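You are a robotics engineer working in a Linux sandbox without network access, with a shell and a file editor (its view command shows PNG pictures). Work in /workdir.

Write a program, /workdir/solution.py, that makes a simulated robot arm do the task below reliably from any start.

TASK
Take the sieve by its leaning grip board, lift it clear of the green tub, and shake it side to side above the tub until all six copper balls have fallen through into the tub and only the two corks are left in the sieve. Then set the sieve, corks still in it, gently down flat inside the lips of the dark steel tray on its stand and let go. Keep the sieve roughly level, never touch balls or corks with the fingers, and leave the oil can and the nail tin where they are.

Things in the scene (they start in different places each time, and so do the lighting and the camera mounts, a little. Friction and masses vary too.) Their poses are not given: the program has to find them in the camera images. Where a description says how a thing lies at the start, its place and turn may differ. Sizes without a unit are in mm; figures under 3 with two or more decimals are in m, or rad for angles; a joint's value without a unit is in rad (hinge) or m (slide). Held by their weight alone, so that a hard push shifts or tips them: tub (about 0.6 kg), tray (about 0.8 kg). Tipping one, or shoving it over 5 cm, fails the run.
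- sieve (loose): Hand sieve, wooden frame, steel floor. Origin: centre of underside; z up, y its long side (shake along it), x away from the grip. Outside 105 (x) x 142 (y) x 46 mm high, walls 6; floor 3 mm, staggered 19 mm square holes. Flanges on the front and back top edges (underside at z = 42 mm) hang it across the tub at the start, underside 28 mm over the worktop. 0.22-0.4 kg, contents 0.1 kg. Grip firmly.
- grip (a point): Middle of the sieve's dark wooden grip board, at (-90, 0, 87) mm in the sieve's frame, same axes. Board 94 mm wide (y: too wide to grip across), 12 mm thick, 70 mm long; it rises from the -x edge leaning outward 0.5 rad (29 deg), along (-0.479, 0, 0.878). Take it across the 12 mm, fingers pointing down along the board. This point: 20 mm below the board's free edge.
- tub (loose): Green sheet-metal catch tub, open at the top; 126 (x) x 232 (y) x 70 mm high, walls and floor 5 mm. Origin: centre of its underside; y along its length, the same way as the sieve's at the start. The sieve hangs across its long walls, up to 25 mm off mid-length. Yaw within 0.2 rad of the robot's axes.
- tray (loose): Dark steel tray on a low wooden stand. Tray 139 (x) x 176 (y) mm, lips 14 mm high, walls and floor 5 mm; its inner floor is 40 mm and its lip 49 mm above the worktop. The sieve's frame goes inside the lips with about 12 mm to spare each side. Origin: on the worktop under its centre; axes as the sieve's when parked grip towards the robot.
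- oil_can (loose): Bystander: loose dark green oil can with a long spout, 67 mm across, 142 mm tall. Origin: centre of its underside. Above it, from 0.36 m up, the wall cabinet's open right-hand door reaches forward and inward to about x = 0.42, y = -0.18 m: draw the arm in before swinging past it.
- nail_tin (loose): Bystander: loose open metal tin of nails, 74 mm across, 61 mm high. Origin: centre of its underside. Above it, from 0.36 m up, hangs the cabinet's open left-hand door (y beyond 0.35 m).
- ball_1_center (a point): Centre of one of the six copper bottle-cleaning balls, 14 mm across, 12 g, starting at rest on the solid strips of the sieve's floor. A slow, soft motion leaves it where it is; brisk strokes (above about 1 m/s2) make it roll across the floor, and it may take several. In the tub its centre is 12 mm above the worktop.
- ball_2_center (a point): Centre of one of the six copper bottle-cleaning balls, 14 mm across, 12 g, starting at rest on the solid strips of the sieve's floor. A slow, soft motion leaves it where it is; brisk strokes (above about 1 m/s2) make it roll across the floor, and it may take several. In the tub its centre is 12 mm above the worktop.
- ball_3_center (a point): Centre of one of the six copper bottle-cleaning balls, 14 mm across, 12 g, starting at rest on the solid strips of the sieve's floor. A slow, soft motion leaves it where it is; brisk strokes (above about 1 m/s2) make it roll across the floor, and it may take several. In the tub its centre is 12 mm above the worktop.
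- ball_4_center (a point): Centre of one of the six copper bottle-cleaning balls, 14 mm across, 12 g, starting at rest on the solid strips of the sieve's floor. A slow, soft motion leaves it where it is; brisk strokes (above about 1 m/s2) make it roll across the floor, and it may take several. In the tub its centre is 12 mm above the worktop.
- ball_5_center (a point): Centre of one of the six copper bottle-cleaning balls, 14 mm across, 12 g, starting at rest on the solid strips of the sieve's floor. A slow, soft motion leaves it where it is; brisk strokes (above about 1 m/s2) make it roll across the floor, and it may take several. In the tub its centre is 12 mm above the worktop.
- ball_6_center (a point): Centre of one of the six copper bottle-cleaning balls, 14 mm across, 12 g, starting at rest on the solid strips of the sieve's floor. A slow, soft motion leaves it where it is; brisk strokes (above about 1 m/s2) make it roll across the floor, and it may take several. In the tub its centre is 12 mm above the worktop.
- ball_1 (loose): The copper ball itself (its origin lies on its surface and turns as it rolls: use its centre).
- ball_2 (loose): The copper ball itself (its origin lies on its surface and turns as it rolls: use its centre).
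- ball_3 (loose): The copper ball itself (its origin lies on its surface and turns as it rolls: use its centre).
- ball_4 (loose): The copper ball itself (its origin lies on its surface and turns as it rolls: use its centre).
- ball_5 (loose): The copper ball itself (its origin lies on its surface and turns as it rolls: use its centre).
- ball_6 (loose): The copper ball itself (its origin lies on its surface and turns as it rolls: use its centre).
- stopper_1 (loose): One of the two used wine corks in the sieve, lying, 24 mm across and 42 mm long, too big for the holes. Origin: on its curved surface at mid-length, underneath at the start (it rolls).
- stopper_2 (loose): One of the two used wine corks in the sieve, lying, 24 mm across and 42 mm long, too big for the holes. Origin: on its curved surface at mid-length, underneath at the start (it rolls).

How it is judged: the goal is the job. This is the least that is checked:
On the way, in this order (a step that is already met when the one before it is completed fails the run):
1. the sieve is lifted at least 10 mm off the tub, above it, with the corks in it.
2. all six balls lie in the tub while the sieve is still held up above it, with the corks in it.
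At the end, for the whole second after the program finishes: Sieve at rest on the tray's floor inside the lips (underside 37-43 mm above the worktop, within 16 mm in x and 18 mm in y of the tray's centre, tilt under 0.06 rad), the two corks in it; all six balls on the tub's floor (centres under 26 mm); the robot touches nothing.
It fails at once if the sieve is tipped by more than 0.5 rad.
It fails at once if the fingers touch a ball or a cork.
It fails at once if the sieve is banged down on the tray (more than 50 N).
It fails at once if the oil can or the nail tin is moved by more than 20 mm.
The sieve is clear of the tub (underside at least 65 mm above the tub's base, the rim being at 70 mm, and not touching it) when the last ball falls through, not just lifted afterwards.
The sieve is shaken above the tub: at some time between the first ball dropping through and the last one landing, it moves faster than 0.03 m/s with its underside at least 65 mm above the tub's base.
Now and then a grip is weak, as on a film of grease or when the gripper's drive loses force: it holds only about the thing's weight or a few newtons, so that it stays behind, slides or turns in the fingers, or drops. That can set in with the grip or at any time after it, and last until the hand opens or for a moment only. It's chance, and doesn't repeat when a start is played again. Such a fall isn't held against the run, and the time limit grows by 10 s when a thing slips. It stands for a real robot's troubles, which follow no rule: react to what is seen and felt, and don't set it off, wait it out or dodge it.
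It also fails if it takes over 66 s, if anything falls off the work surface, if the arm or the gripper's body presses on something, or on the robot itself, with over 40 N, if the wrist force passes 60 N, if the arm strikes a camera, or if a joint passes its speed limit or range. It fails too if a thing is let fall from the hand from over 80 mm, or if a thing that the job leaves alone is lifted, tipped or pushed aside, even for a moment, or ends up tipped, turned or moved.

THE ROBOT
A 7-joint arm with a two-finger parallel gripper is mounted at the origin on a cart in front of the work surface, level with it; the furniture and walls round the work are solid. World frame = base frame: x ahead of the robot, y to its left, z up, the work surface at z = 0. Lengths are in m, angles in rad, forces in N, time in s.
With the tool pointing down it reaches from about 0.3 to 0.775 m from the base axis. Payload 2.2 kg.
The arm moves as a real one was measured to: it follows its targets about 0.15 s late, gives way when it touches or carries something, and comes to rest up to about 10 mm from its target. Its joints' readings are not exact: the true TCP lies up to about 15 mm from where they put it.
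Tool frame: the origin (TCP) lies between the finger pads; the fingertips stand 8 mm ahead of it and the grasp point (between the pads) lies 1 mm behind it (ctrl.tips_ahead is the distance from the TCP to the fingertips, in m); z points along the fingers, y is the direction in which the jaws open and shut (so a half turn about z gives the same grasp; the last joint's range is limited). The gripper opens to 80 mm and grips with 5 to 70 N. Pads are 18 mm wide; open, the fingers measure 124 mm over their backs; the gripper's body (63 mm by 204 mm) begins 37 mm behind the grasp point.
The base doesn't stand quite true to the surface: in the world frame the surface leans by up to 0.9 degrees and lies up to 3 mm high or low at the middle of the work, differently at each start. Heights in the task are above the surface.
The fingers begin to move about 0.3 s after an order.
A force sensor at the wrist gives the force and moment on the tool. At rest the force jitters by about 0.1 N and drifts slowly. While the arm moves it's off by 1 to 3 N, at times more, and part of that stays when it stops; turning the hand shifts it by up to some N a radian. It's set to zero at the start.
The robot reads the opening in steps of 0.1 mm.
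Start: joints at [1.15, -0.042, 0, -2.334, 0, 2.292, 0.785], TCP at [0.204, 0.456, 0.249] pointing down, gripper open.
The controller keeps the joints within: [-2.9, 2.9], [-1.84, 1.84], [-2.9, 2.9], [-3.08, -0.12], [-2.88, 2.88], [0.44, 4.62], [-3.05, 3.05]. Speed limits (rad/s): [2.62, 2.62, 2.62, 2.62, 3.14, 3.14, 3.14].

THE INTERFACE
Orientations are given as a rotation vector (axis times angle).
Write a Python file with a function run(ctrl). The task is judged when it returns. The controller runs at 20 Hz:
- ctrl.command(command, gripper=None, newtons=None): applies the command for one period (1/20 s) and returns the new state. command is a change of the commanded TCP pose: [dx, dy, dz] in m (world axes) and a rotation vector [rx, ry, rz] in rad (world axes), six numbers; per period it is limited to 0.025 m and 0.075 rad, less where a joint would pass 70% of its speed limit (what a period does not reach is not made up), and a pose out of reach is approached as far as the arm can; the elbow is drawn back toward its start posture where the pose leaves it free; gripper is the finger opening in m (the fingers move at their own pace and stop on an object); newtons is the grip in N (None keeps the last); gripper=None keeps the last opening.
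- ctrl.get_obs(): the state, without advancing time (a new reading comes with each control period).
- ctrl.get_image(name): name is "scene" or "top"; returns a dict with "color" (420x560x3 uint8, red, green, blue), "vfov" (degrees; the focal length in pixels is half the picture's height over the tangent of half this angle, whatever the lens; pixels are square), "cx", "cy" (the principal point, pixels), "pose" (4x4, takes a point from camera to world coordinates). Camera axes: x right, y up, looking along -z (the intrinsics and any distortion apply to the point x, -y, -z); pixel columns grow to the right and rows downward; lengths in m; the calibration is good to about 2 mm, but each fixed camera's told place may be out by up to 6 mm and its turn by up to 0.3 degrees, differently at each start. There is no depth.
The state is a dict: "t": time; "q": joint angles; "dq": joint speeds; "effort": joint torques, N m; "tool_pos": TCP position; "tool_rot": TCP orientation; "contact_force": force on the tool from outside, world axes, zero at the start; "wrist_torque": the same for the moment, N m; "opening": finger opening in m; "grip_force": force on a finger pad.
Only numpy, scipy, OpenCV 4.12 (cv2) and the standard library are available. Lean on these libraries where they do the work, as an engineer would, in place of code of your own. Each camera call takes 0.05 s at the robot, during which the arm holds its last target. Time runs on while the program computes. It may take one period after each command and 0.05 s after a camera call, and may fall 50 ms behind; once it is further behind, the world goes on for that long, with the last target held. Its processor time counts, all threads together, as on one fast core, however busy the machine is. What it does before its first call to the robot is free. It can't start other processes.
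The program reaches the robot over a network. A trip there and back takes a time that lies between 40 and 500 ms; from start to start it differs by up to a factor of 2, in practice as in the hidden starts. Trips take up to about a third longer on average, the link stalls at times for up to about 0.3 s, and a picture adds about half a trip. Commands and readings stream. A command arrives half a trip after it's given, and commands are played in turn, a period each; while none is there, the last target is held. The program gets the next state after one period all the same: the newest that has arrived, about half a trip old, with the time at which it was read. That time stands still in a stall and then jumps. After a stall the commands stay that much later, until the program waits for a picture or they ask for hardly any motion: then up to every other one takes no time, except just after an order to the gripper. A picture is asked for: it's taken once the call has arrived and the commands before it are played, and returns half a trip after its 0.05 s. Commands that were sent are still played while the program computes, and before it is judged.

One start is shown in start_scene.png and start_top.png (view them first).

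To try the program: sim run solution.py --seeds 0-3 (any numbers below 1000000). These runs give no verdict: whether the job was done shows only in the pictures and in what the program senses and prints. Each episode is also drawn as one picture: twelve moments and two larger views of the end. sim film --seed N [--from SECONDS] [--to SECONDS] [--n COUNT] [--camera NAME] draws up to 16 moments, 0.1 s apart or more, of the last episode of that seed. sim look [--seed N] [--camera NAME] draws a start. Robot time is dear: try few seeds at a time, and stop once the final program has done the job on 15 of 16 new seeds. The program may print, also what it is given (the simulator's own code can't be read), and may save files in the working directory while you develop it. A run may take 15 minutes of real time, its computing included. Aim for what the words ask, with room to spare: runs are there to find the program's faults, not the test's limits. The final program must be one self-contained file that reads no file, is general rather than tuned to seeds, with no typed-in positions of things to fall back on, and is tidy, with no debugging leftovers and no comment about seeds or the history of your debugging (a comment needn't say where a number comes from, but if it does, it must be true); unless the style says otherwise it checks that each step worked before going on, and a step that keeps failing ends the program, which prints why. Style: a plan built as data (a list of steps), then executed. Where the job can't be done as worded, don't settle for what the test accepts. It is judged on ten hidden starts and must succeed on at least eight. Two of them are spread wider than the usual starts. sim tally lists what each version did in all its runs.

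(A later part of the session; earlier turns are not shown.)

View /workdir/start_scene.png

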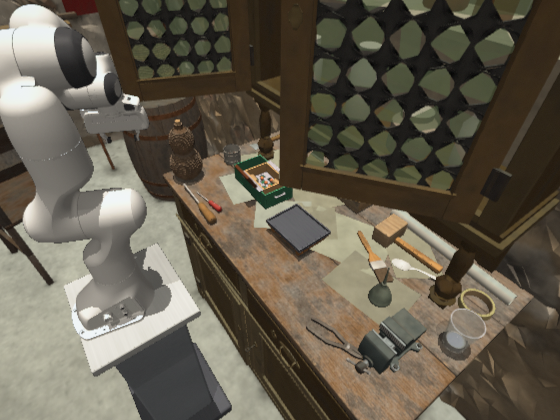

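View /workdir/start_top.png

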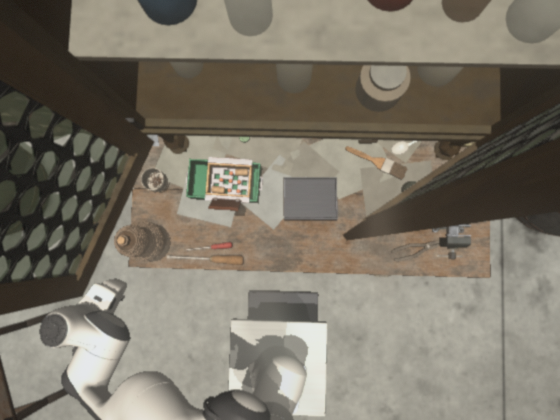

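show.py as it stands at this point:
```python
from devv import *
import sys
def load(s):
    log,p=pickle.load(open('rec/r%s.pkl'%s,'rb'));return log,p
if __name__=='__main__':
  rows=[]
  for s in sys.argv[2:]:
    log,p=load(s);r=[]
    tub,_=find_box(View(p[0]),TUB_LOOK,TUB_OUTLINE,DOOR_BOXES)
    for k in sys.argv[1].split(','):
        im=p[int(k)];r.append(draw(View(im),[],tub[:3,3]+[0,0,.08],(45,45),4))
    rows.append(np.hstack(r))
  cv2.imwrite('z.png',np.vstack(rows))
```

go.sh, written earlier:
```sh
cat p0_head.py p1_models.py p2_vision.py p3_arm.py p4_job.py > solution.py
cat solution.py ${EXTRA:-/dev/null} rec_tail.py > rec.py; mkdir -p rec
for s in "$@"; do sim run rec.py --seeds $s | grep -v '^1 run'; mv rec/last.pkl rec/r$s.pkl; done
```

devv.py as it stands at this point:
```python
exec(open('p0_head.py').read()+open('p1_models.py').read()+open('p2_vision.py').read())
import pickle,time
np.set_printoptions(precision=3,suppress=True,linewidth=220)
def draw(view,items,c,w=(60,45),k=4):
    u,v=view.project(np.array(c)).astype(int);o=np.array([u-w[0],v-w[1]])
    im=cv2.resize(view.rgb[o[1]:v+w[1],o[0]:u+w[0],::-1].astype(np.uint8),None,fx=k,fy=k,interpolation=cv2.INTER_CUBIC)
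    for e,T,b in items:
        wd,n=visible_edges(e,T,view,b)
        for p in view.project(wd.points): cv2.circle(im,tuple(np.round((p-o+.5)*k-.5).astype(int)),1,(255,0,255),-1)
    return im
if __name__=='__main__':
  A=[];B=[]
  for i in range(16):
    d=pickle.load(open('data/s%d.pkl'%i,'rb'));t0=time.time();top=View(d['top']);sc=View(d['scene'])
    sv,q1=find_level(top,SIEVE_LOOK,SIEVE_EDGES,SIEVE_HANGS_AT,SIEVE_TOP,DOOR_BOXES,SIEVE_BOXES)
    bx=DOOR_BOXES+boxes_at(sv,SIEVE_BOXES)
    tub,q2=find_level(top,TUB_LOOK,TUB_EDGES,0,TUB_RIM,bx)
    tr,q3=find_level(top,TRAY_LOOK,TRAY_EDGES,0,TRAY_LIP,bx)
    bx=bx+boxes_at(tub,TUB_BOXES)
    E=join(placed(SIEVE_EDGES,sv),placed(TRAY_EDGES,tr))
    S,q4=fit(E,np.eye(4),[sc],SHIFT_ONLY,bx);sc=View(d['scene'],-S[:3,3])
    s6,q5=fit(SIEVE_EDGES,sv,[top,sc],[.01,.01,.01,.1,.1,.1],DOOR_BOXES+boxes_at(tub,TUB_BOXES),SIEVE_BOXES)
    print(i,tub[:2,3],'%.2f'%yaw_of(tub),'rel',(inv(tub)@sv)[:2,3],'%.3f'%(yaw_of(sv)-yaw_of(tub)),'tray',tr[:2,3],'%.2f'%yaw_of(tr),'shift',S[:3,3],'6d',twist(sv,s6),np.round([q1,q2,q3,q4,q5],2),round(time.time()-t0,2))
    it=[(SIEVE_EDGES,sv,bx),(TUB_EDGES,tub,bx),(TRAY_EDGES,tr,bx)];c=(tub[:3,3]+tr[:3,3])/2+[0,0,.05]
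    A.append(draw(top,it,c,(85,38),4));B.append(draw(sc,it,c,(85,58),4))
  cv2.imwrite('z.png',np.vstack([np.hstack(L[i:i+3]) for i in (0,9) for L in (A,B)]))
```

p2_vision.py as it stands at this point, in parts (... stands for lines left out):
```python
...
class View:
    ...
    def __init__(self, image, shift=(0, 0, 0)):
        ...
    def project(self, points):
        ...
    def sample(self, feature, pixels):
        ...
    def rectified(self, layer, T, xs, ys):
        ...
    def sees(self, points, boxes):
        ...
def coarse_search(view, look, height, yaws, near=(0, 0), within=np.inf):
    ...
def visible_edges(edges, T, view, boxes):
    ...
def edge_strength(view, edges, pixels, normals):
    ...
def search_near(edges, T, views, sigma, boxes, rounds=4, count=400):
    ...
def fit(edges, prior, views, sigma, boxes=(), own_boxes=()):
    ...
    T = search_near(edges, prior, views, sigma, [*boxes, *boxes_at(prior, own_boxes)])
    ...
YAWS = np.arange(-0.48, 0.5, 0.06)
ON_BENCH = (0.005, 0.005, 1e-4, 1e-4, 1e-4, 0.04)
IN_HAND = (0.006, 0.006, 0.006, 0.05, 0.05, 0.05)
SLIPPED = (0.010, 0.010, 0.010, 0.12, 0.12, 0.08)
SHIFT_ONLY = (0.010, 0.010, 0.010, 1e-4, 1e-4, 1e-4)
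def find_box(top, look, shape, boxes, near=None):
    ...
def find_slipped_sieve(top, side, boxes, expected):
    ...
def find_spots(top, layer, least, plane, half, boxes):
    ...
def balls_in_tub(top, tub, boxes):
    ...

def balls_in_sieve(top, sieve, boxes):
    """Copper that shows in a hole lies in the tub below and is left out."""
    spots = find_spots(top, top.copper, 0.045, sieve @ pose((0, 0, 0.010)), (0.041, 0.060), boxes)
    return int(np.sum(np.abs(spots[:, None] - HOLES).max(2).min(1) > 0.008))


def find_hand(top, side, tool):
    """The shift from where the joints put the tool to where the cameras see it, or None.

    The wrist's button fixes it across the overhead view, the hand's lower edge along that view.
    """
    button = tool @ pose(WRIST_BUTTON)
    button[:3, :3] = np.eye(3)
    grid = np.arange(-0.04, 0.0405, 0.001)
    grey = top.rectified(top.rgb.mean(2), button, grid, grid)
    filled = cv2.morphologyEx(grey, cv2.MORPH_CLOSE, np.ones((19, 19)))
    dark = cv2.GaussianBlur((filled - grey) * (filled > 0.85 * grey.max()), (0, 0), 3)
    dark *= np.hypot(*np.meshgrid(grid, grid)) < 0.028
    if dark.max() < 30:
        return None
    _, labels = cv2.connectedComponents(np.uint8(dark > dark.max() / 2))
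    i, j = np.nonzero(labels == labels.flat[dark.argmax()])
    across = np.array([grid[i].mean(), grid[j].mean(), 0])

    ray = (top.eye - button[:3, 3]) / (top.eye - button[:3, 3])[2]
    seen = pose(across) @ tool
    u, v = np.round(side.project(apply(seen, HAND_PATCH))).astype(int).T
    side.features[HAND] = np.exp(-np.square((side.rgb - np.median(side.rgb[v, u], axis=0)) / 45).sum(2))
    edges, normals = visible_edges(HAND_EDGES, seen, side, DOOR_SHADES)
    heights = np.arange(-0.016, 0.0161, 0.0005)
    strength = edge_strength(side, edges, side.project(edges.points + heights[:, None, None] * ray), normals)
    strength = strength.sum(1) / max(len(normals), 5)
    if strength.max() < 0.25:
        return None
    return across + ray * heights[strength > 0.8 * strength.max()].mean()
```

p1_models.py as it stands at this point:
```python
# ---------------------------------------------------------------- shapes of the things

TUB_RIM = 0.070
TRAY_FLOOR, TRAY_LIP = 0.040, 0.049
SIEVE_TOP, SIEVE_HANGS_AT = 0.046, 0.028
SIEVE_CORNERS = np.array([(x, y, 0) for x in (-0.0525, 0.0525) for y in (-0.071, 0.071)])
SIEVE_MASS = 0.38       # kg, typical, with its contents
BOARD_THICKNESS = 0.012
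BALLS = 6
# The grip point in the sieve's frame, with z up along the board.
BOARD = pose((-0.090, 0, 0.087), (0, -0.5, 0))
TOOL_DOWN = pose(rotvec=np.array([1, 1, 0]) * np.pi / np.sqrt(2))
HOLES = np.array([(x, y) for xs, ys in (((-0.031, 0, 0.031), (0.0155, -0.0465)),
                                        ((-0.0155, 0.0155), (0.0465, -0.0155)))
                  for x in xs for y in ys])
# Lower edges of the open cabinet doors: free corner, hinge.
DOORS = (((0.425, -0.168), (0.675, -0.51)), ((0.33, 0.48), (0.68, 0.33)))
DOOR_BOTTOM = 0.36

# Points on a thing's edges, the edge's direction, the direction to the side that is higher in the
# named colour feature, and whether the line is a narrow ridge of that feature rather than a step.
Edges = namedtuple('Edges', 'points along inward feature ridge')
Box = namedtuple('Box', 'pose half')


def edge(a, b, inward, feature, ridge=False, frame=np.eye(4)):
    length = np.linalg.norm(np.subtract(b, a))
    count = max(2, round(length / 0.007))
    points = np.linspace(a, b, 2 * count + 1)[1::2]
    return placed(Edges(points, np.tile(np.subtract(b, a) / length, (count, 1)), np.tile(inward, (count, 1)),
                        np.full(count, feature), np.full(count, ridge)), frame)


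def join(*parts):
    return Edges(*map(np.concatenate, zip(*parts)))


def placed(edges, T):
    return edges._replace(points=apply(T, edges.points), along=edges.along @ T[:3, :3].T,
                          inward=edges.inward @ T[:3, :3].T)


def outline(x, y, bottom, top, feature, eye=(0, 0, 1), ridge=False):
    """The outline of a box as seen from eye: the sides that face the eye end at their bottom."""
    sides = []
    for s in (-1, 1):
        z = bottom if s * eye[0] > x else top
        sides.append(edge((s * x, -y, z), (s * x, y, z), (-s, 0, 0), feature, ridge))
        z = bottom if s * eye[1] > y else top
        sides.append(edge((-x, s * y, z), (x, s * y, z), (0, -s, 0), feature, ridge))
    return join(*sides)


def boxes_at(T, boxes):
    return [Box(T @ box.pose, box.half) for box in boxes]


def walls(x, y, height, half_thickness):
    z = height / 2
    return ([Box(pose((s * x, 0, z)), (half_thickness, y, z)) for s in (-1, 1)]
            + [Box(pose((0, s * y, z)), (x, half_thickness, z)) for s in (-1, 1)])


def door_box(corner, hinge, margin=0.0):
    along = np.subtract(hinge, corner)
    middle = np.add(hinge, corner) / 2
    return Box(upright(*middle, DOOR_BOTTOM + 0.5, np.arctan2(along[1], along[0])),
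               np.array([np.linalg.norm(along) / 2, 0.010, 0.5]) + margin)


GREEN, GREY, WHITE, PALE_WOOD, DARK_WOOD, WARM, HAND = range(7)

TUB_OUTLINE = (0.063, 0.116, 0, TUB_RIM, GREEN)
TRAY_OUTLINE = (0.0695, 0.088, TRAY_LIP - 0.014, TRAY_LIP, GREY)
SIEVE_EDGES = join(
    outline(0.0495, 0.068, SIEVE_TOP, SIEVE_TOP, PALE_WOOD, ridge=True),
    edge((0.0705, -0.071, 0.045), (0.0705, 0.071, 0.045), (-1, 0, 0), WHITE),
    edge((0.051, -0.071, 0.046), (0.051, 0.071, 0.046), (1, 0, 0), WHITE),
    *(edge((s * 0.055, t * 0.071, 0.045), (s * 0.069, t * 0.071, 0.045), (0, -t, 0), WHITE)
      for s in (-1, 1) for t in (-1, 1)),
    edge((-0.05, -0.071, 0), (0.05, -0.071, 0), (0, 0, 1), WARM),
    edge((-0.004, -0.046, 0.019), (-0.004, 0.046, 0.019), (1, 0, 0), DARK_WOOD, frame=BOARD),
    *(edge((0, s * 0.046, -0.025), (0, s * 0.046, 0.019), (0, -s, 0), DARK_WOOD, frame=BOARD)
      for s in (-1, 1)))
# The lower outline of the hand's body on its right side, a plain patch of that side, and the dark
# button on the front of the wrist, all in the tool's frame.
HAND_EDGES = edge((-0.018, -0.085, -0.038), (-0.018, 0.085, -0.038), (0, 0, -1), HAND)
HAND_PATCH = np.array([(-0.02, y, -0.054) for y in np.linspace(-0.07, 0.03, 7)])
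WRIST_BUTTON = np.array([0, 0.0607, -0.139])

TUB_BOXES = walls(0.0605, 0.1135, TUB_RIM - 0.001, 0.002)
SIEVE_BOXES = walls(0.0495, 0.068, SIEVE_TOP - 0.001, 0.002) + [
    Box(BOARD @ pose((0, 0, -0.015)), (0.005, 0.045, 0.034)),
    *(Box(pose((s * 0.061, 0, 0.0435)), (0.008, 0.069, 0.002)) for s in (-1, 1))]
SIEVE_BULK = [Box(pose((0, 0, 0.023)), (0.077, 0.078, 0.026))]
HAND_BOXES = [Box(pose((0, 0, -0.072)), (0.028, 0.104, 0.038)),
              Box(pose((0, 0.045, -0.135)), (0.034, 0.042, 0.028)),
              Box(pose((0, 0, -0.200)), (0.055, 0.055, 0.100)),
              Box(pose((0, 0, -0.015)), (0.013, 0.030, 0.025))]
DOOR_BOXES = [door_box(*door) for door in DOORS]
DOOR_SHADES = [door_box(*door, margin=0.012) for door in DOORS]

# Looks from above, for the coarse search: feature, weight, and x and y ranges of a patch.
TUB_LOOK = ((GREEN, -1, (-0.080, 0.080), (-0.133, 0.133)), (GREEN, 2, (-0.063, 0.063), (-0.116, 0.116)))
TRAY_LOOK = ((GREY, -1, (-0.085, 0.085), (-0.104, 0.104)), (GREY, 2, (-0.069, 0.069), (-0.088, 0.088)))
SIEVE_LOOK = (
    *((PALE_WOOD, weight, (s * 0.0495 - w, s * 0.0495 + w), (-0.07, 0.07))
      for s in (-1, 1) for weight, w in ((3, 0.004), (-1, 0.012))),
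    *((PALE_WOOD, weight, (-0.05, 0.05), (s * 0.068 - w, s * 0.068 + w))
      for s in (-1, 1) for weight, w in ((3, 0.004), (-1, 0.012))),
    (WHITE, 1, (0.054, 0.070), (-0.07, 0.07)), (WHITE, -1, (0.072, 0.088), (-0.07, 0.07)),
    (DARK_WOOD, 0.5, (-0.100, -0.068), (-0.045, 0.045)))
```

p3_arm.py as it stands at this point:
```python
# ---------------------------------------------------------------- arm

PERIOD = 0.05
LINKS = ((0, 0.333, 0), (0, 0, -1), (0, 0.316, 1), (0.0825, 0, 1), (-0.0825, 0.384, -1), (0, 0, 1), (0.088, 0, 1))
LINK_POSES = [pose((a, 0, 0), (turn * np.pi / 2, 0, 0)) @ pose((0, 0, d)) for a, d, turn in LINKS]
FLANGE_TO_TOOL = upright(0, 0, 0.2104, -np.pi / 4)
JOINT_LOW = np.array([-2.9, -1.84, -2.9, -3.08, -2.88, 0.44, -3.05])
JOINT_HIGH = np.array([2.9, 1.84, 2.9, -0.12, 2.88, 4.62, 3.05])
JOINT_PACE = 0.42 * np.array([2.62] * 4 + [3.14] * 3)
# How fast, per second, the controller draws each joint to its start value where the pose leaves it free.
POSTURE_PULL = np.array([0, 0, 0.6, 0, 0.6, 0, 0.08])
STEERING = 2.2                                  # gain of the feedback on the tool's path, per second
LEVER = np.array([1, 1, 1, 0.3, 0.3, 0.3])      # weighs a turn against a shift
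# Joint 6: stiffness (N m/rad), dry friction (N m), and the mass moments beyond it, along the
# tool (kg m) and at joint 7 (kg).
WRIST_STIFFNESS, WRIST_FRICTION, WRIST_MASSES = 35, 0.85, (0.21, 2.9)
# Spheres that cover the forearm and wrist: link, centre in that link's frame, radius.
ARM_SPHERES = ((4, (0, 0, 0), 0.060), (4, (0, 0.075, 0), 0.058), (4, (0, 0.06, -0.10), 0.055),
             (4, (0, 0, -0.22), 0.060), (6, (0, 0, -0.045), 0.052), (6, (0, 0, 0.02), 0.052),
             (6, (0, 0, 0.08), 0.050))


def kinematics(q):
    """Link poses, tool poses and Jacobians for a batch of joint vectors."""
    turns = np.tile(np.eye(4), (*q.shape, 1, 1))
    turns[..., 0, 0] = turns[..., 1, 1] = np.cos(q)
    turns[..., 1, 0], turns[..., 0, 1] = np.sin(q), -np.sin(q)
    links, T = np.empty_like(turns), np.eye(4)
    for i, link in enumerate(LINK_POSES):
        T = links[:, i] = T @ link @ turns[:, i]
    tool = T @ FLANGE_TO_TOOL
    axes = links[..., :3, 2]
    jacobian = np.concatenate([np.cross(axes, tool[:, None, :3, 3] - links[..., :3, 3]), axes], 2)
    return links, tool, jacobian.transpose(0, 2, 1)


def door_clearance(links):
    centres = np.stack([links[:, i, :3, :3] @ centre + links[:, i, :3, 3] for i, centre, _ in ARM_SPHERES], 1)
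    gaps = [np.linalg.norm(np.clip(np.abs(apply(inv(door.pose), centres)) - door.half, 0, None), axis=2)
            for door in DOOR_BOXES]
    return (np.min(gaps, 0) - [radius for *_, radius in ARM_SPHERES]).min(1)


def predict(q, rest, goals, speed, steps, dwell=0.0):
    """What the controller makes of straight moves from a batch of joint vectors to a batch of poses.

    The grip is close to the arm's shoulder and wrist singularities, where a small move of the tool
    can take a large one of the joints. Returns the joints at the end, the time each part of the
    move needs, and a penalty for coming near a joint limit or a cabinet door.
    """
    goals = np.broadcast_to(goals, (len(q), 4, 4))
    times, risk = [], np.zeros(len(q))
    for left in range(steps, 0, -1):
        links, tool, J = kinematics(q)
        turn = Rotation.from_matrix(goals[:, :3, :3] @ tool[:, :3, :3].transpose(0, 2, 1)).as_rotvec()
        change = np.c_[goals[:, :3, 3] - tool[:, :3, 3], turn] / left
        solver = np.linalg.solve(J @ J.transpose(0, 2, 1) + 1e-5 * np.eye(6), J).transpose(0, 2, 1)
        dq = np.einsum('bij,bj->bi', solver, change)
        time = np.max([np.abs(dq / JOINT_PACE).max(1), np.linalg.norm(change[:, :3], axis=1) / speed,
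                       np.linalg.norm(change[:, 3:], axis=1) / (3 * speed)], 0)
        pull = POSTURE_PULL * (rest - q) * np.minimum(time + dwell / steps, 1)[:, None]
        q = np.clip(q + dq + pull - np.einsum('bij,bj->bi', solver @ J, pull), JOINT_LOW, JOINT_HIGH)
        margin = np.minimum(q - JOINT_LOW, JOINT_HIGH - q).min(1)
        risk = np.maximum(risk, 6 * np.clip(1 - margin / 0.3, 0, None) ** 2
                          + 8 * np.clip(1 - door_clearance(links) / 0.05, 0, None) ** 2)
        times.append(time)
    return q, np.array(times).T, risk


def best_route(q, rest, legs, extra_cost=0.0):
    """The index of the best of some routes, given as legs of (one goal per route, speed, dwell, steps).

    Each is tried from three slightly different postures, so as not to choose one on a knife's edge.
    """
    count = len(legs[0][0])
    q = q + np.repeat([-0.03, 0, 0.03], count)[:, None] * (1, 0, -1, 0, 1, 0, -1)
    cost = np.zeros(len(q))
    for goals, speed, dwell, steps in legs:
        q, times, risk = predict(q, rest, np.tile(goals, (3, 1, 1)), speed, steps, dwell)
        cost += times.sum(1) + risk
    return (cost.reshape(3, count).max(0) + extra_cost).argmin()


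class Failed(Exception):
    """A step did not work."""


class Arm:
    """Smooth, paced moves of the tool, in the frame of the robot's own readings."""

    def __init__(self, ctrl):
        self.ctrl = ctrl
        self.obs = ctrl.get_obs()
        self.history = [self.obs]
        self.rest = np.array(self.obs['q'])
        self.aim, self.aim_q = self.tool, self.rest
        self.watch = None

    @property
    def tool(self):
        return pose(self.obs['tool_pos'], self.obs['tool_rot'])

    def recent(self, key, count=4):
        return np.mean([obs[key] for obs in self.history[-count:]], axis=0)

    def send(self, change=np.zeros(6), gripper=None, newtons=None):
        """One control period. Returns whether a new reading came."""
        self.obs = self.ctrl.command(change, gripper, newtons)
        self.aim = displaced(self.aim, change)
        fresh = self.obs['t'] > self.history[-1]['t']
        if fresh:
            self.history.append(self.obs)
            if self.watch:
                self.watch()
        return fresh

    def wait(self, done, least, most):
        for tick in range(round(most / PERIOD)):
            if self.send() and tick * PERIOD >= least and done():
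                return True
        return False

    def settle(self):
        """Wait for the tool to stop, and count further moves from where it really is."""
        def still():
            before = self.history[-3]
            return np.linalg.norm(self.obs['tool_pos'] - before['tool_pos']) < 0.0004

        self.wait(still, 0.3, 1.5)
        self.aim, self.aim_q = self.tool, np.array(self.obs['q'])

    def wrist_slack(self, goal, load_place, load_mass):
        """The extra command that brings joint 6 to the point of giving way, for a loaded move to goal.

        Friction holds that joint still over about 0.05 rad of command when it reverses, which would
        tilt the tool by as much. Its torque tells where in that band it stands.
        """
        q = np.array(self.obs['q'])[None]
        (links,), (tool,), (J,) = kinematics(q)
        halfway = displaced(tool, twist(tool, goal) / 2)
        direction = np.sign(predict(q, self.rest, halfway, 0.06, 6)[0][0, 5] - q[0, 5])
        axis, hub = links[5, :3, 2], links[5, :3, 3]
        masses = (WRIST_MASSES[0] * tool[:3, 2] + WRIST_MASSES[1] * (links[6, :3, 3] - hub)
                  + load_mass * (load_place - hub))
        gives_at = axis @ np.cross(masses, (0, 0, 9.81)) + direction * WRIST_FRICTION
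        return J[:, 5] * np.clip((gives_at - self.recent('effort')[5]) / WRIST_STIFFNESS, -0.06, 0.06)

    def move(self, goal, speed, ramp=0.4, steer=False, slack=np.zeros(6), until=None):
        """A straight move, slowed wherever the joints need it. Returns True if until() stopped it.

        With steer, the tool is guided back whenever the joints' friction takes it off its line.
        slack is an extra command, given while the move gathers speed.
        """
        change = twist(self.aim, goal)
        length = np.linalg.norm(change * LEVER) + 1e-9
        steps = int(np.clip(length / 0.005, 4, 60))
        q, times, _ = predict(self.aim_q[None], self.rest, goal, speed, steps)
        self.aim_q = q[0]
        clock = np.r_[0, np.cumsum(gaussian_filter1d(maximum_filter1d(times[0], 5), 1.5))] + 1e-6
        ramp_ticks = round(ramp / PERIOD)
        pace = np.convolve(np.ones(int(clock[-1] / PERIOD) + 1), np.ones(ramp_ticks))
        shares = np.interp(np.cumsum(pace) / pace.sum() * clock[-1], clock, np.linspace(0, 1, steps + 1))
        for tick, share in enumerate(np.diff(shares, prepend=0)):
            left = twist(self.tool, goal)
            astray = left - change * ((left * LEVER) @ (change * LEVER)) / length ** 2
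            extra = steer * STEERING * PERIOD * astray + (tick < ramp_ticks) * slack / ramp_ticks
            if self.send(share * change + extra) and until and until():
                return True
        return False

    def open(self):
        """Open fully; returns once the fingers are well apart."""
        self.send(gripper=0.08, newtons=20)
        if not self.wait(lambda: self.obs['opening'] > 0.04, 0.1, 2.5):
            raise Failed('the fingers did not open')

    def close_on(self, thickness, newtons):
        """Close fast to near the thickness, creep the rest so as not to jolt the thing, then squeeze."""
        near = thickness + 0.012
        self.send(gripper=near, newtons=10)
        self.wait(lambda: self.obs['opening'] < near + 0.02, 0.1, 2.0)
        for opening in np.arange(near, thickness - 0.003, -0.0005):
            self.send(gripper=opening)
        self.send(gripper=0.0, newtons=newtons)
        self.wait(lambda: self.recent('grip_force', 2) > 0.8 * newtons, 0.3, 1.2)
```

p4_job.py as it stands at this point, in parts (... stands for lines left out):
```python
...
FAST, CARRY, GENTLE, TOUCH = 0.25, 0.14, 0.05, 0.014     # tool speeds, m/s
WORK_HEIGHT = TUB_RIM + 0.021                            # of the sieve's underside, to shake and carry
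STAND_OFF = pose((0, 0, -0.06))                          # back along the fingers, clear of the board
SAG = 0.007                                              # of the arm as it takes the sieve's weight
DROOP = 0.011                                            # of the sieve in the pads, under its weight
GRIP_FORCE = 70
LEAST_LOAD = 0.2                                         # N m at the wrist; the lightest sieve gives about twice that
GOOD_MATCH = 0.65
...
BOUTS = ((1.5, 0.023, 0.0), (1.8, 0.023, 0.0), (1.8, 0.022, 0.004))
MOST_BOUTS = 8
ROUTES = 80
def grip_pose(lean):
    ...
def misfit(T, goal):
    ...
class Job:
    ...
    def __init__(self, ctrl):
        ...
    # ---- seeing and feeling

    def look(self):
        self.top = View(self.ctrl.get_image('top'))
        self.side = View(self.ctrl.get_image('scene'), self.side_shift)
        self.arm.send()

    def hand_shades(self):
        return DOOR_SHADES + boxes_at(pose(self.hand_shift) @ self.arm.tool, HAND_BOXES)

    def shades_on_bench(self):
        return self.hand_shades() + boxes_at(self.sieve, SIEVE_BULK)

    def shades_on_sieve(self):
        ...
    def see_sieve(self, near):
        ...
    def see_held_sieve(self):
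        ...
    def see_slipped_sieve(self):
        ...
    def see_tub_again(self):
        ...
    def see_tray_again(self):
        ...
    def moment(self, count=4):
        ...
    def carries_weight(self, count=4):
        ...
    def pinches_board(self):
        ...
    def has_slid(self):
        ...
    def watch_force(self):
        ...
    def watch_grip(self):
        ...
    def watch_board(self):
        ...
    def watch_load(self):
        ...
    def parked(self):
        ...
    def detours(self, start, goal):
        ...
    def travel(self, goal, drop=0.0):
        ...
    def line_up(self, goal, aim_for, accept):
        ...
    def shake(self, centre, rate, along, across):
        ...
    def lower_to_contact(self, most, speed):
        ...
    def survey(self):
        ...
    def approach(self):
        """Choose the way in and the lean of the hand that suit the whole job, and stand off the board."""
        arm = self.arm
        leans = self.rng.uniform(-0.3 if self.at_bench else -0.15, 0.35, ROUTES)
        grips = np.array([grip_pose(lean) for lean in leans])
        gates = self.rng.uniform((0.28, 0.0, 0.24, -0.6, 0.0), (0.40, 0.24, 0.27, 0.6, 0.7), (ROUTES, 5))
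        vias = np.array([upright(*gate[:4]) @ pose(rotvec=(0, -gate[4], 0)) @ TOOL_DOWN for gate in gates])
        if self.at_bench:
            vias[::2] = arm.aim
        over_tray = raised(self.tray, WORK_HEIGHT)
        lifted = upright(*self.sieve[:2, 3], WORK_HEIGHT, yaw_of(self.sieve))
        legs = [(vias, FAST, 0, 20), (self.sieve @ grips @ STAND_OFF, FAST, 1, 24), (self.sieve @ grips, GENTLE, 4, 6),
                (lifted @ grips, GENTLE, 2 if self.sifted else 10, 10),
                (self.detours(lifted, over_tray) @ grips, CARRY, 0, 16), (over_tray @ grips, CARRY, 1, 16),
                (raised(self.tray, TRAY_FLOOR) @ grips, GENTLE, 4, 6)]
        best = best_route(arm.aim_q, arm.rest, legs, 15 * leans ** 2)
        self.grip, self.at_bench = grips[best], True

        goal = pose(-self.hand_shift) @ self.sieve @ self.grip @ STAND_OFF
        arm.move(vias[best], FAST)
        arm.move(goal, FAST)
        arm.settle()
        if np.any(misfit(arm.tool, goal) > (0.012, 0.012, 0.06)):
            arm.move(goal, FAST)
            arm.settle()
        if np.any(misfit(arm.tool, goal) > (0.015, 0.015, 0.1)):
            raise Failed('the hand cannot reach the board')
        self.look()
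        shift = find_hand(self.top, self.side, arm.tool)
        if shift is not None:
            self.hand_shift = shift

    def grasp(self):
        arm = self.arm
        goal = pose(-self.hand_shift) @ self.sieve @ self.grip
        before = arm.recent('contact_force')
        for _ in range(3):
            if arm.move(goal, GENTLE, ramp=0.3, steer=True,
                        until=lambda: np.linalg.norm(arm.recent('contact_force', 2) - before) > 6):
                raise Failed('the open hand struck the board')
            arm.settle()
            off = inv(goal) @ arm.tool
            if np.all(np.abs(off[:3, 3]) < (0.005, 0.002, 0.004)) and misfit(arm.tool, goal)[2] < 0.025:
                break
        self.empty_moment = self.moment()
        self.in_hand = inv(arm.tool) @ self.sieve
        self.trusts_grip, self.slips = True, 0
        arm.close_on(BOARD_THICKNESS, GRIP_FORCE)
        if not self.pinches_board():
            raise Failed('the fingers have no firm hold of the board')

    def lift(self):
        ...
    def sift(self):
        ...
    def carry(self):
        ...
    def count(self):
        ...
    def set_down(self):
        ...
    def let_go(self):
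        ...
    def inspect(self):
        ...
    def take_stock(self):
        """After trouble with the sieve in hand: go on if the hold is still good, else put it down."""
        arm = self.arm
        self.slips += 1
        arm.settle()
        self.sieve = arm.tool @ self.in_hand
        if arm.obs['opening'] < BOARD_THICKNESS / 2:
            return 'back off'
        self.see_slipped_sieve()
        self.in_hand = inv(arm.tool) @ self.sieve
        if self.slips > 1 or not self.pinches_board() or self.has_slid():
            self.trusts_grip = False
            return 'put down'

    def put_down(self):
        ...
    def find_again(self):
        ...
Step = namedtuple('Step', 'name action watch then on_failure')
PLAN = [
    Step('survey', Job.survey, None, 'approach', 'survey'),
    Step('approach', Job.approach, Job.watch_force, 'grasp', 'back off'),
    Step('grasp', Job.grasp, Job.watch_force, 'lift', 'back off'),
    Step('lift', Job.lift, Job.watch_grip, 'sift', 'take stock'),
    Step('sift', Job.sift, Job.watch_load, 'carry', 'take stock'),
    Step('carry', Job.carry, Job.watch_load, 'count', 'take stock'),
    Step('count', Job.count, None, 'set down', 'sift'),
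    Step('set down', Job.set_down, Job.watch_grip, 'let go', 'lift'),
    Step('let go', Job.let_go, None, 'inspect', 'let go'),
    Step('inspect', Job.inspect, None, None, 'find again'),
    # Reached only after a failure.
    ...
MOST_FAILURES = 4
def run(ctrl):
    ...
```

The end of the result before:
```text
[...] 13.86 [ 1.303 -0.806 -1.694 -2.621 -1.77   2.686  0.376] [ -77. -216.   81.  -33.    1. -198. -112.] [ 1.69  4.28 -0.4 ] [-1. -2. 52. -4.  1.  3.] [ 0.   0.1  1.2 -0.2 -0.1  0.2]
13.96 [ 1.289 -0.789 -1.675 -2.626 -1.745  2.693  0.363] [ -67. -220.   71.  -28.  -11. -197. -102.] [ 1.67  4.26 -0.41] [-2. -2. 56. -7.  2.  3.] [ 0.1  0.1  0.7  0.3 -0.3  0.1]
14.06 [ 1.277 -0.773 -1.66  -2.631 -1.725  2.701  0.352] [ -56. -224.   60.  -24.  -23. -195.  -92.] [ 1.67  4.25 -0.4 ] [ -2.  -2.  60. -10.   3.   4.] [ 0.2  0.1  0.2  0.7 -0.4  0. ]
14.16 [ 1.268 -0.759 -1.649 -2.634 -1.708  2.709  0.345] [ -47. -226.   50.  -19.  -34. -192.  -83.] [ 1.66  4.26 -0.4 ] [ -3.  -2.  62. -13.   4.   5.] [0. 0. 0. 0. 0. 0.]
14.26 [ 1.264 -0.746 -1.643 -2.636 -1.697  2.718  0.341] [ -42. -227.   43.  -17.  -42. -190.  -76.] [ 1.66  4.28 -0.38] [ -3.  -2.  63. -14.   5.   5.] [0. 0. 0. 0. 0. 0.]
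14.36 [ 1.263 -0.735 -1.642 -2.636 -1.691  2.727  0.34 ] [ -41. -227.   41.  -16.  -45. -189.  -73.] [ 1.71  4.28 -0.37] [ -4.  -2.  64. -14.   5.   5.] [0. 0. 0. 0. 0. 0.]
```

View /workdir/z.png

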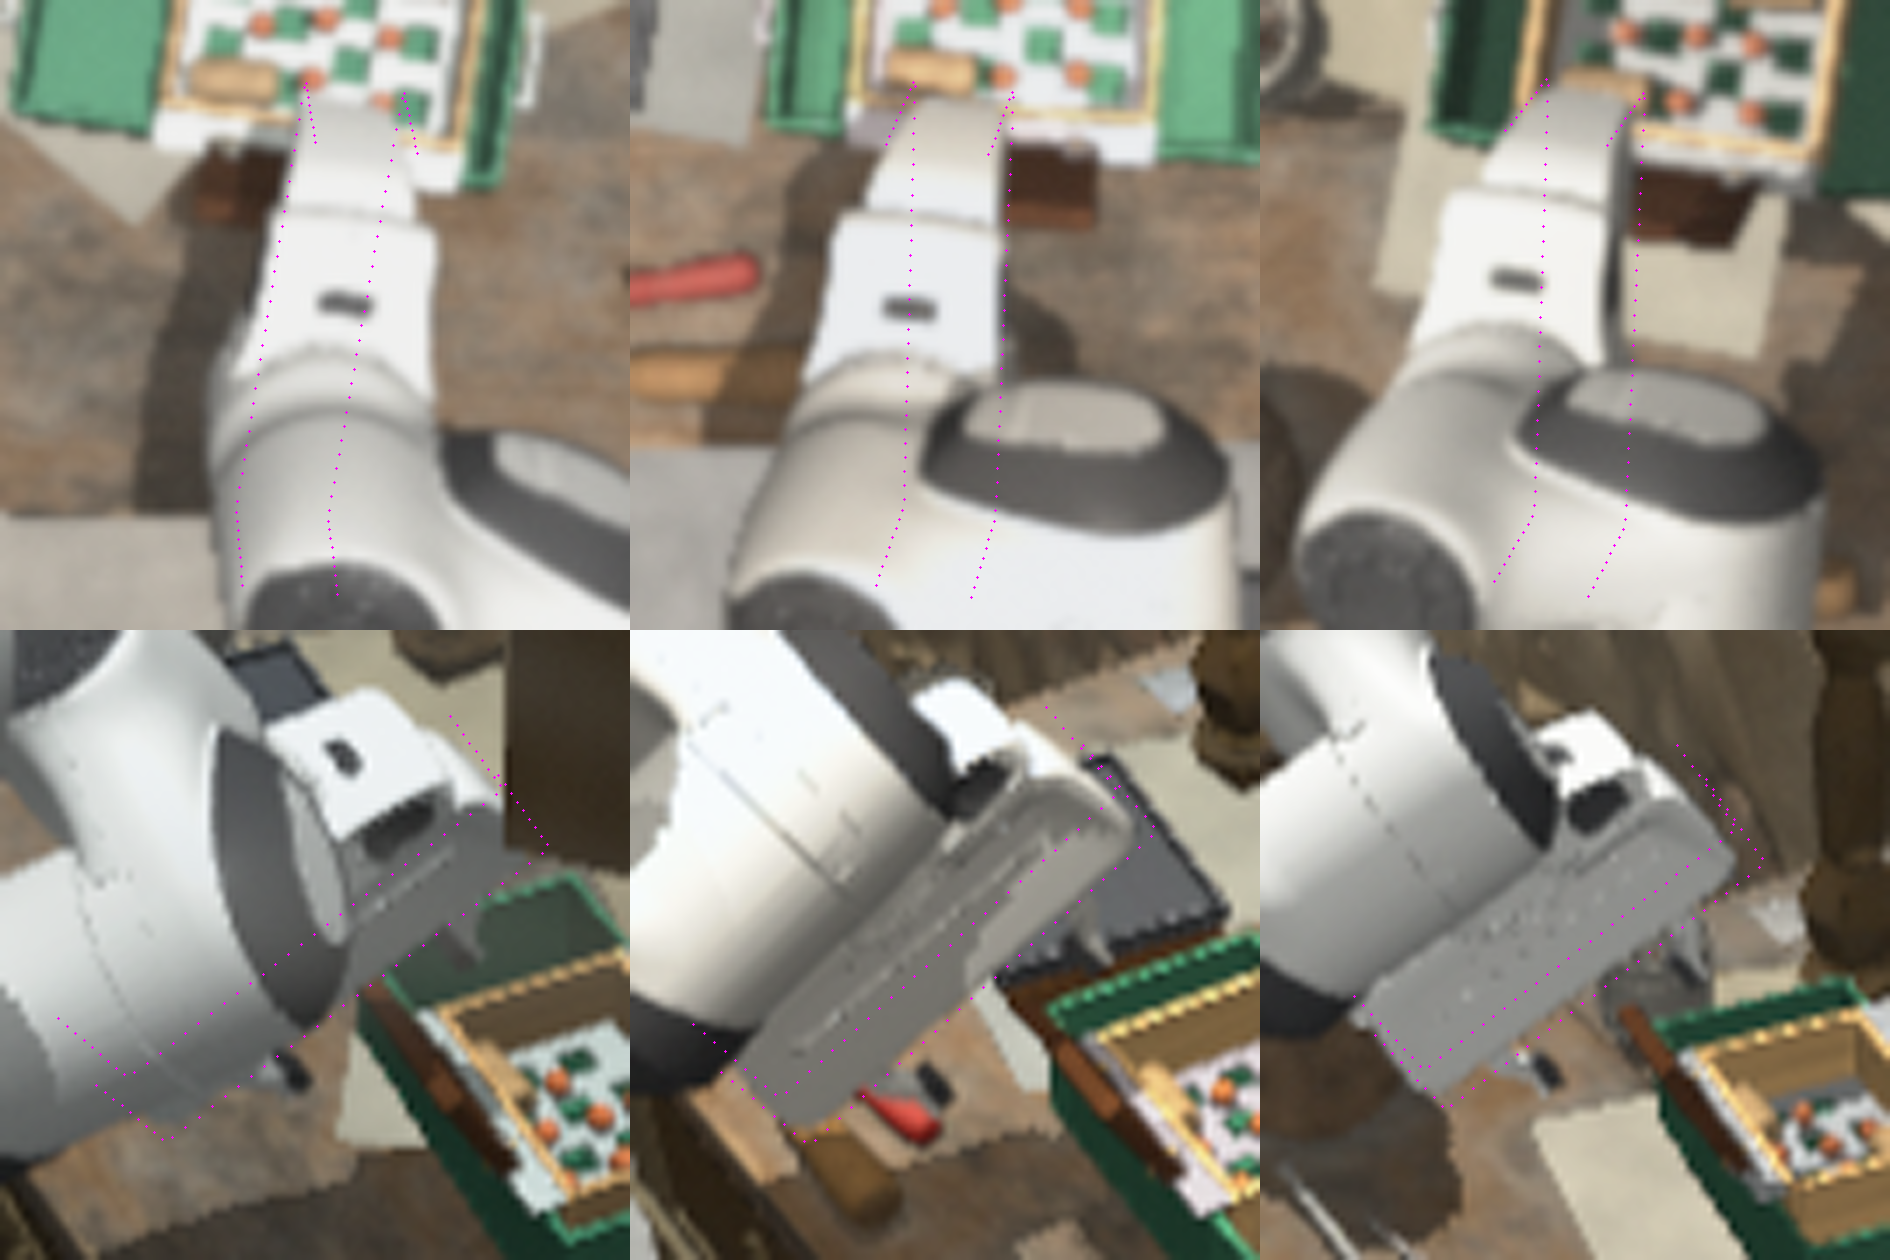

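```bash
cd /workdir; python3 - <<'E'
s=open('p2_vision.py').read()
a=s.index("    ray = (top.eye - button")
s=s[:a]+'''    ray = (top.eye - button[:3, 3]) / (top.eye - button[:3, 3])[2]
    seen = pose(across) @ tool
    patch = apply(seen, HAND_PATCH)
    patch = patch[side.sees(patch, boxes)]
    edges, normals = visible_edges(HAND_EDGES, seen, side, boxes)
    if len(patch) < 2 or len(normals) < 5:
        return across
    u, v = np.round(side.project(patch)).astype(int).T
    side.features[HAND] = np.exp(-np.square((side.rgb - np.median(side.rgb[v, u], axis=0)) / 45).sum(2))
    heights = np.arange(-0.016, 0.0161, 0.0005)
    pixels = side.project(edges.points + heights[:, None, None] * ray)
    strength = edge_strength(side, edges, pixels, normals).mean(1)
    if strength.max() < 0.25:
        return across
    return across + ray * heights[strength > 0.8 * strength.max()].mean()


'''
s=s.replace("def find_hand(top, side, tool):","def find_hand(top, side, tool, boxes):").replace("the hand's lower edge along that view.","and the hand's lower edge, if in\n    sight, along that view.")
open('p2_vision.py','w').write(s)
s=open('p1_models.py').read()
s=s.replace("np.linspace(-0.07, 0.03, 7)","np.linspace(-0.08, 0.08, 13)")
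open('p1_models.py','w').write(s)
s=open('p3_arm.py').read()
s=s.replace('''    def recent(self''','''    def forearm_boxes(self):
        link = kinematics(np.array(self.obs['q'])[None])[0][0, 4]
        return [Box(link @ pose(centre), [0.9 * radius] * 3) for i, centre, radius in ARM_SPHERES if i == 4]

    def recent(self''')
s=s.replace('''        self.wait(still, 0.3, 1.5)
        self.aim,''','''        self.wait(still, 0.3, 1.5)
        self.start_from_here()

    def start_from_here(self):
        self.aim,''').replace('"""Wait for the tool to stop, and count further moves from where it really is."""','"""Wait for the tool to stop."""').replace("    def start_from_here(self):\n",'    def start_from_here(self):\n        """Count further moves from where the tool really is."""\n')
s=s.replace("> 0.8 * newtons, 0.3, 1.2)\n","> 0.8 * newtons, 0.3, 1.2)\n        self.start_from_here()\n")
open('p3_arm.py','w').write(s)
s=open('p4_job.py').read()
s=s.replace('''    def hand_shades(self):
        return DOOR_SHADES + boxes_at''','''    def arm_shades(self):
        return DOOR_SHADES + self.arm.forearm_boxes()

    def hand_shades(self):
        return self.arm_shades() + boxes_at''').replace("find_hand(self.top, self.side, arm.tool)","find_hand(self.top, self.side, arm.tool, self.arm_shades())")
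s=s.replace('''        self.in_hand = inv(arm.tool) @ self.sieve
        self.trusts_grip, self.slips = True, 0
        arm.close_on(BOARD_THICKNESS, GRIP_FORCE)
''','''        arm.close_on(BOARD_THICKNESS, GRIP_FORCE)
        self.in_hand = inv(arm.tool) @ self.sieve
        self.trusts_grip, self.slips = True, 0
''')
open('p4_job.py','w').write(s)
E
EXTRA=trace.py bash go.sh 5 12 3 10 | grep -v -e drawn -e printed; python3 show.py 2,4,6,8 5 12 3 10
```

View /workdir/z.png

```text
seed 5: ran (32.05 s, 0.47 s of it while the program computed)
  peaks (forces smoothed over 0.04 s; joint_speed as a share of its limit): {'wrist_N': 5.13, 'joint_speed': 0.33}
       lean 0.06 hand [-4.287  2.345 -6.5  ] q [ 0.227 -0.13  -0.258 -2.774 -1.648  3.     0.9  ]
       off [ 4.229 -0.697 -0.533] F [-0.181  0.202 -1.027]
       lift t=12.0 [ 0.     0.004  0.085  0.011  0.009 -0.015] load 0.60 balls 3 tcp on board [-1.532  5.277 -2.688]
       sift t=19.7 2 2 [-0.001  0.004  0.086  0.019  0.011 -0.016]
       set down t=28.2 [ 0.002 -0.001  0.041 -0.005 -0.007 -0.006] load 0.12 balls 0 tcp on board [1.412 6.937 0.467]
    The sieve is on the tray; 6 of 6 balls show in the tub.
       inspect t=30.7 [ 0.002  0.     0.04   0.01   0.003 -0.001] load 0.01 balls 0 tcp on board [ 1.977 19.311 51.689]
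seed 12: ran (37.38 s, 0.48 s of it while the program computed)
  peaks (forces smoothed over 0.04 s; joint_speed as a share of its limit): {'wrist_N': 5.46, 'joint_speed': 0.44}
       lean -0.13 hand [-3.727  4.769 -2.75 ] q [ 1.265 -0.474 -1.702 -2.666 -1.79   2.977  0.514]
       off [-0.466  0.011  0.337] F [ 0.031  0.298 -0.589]
       lift t=14.8 [-0.009 -0.028  0.089 -0.018  0.01  -0.011] load 0.56 balls 1 tcp on board [-1.258 -1.118 -2.548]
       sift t=24.0 2 2 [-0.001 -0.005  0.092  0.012 -0.001 -0.007]
       set down t=33.6 [ 0.003  0.001  0.036 -0.006 -0.013 -0.002] load -0.31 balls 0 tcp on board [-1.672 -0.152 -1.585]
    The sieve is on the tray; 6 of 6 balls show in the tub.
       inspect t=36.0 [ 0.004  0.001  0.036 -0.006 -0.016  0.   ] load -0.00 balls 0 tcp on board [-1.491 -0.667 48.797]
seed 3: ran (34.66 s, 0.39 s of it while the program computed)
  peaks (forces smoothed over 0.04 s; joint_speed as a share of its limit): {'wrist_N': 6.29, 'joint_speed': 0.47}
       lean 0.09 hand [-4.538 -4.167 -0.75 ] q [-0.281  0.088  0.001 -2.705 -0.377  3.297 -0.683]
       off [-0.35   1.592 -0.216] F [-0.831 -0.099 -0.769]
       lift t=12.9 [-0.007 -0.003  0.081  0.004  0.027 -0.002] load 0.64 balls 2 tcp on board [ 0.962 -1.547 -3.558]
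       sift t=21.9 2 2 [-0.002  0.004  0.085  0.023  0.014  0.023]
       set down t=30.7 [ 0.005 -0.002  0.04  -0.006 -0.017 -0.006] load 0.06 balls 0 tcp on board [0.781 0.856 2.615]
    The sieve is on the tray; 6 of 6 balls show in the tub.
       inspect t=33.3 [ 0.005 -0.001  0.04  -0.    -0.011 -0.003] load 0.05 balls 0 tcp on board [ 5.223  9.869 58.744]
seed 10: ran (35.78 s, 0.46 s of it while the program computed)
  peaks (forces smoothed over 0.04 s; joint_speed as a share of its limit): {'wrist_N': 5.51, 'joint_speed': 0.37}
       lean 0.10 hand [-4.426  2.907 -4.5  ] q [ 0.393 -0.096  0.019 -2.725 -1.224  2.759  0.928]
       off [ 1.672  0.353 -1.494] F [ 0.052 -0.055  0.675]
       lift t=12.0 [0.002 0.015 0.078 0.014 0.008 0.01 ] load 0.63 balls 4 tcp on board [0.045 2.272 2.379]
       sift t=20.9 2 2 [-0.003 -0.007  0.093 -0.015 -0.001 -0.004]
       set down t=31.8 [ 0.002  0.     0.039  0.01  -0.019 -0.001] load 0.05 balls 0 tcp on board [1.461 2.189 3.409]
    The sieve is on the tray; 6 of 6 balls show in the tub.
       inspect t=34.4 [0.002 0.001 0.037 0.008 0.001 0.002] load 0.05 balls 0 tcp on board [-1.35  10.342 56.395]
```

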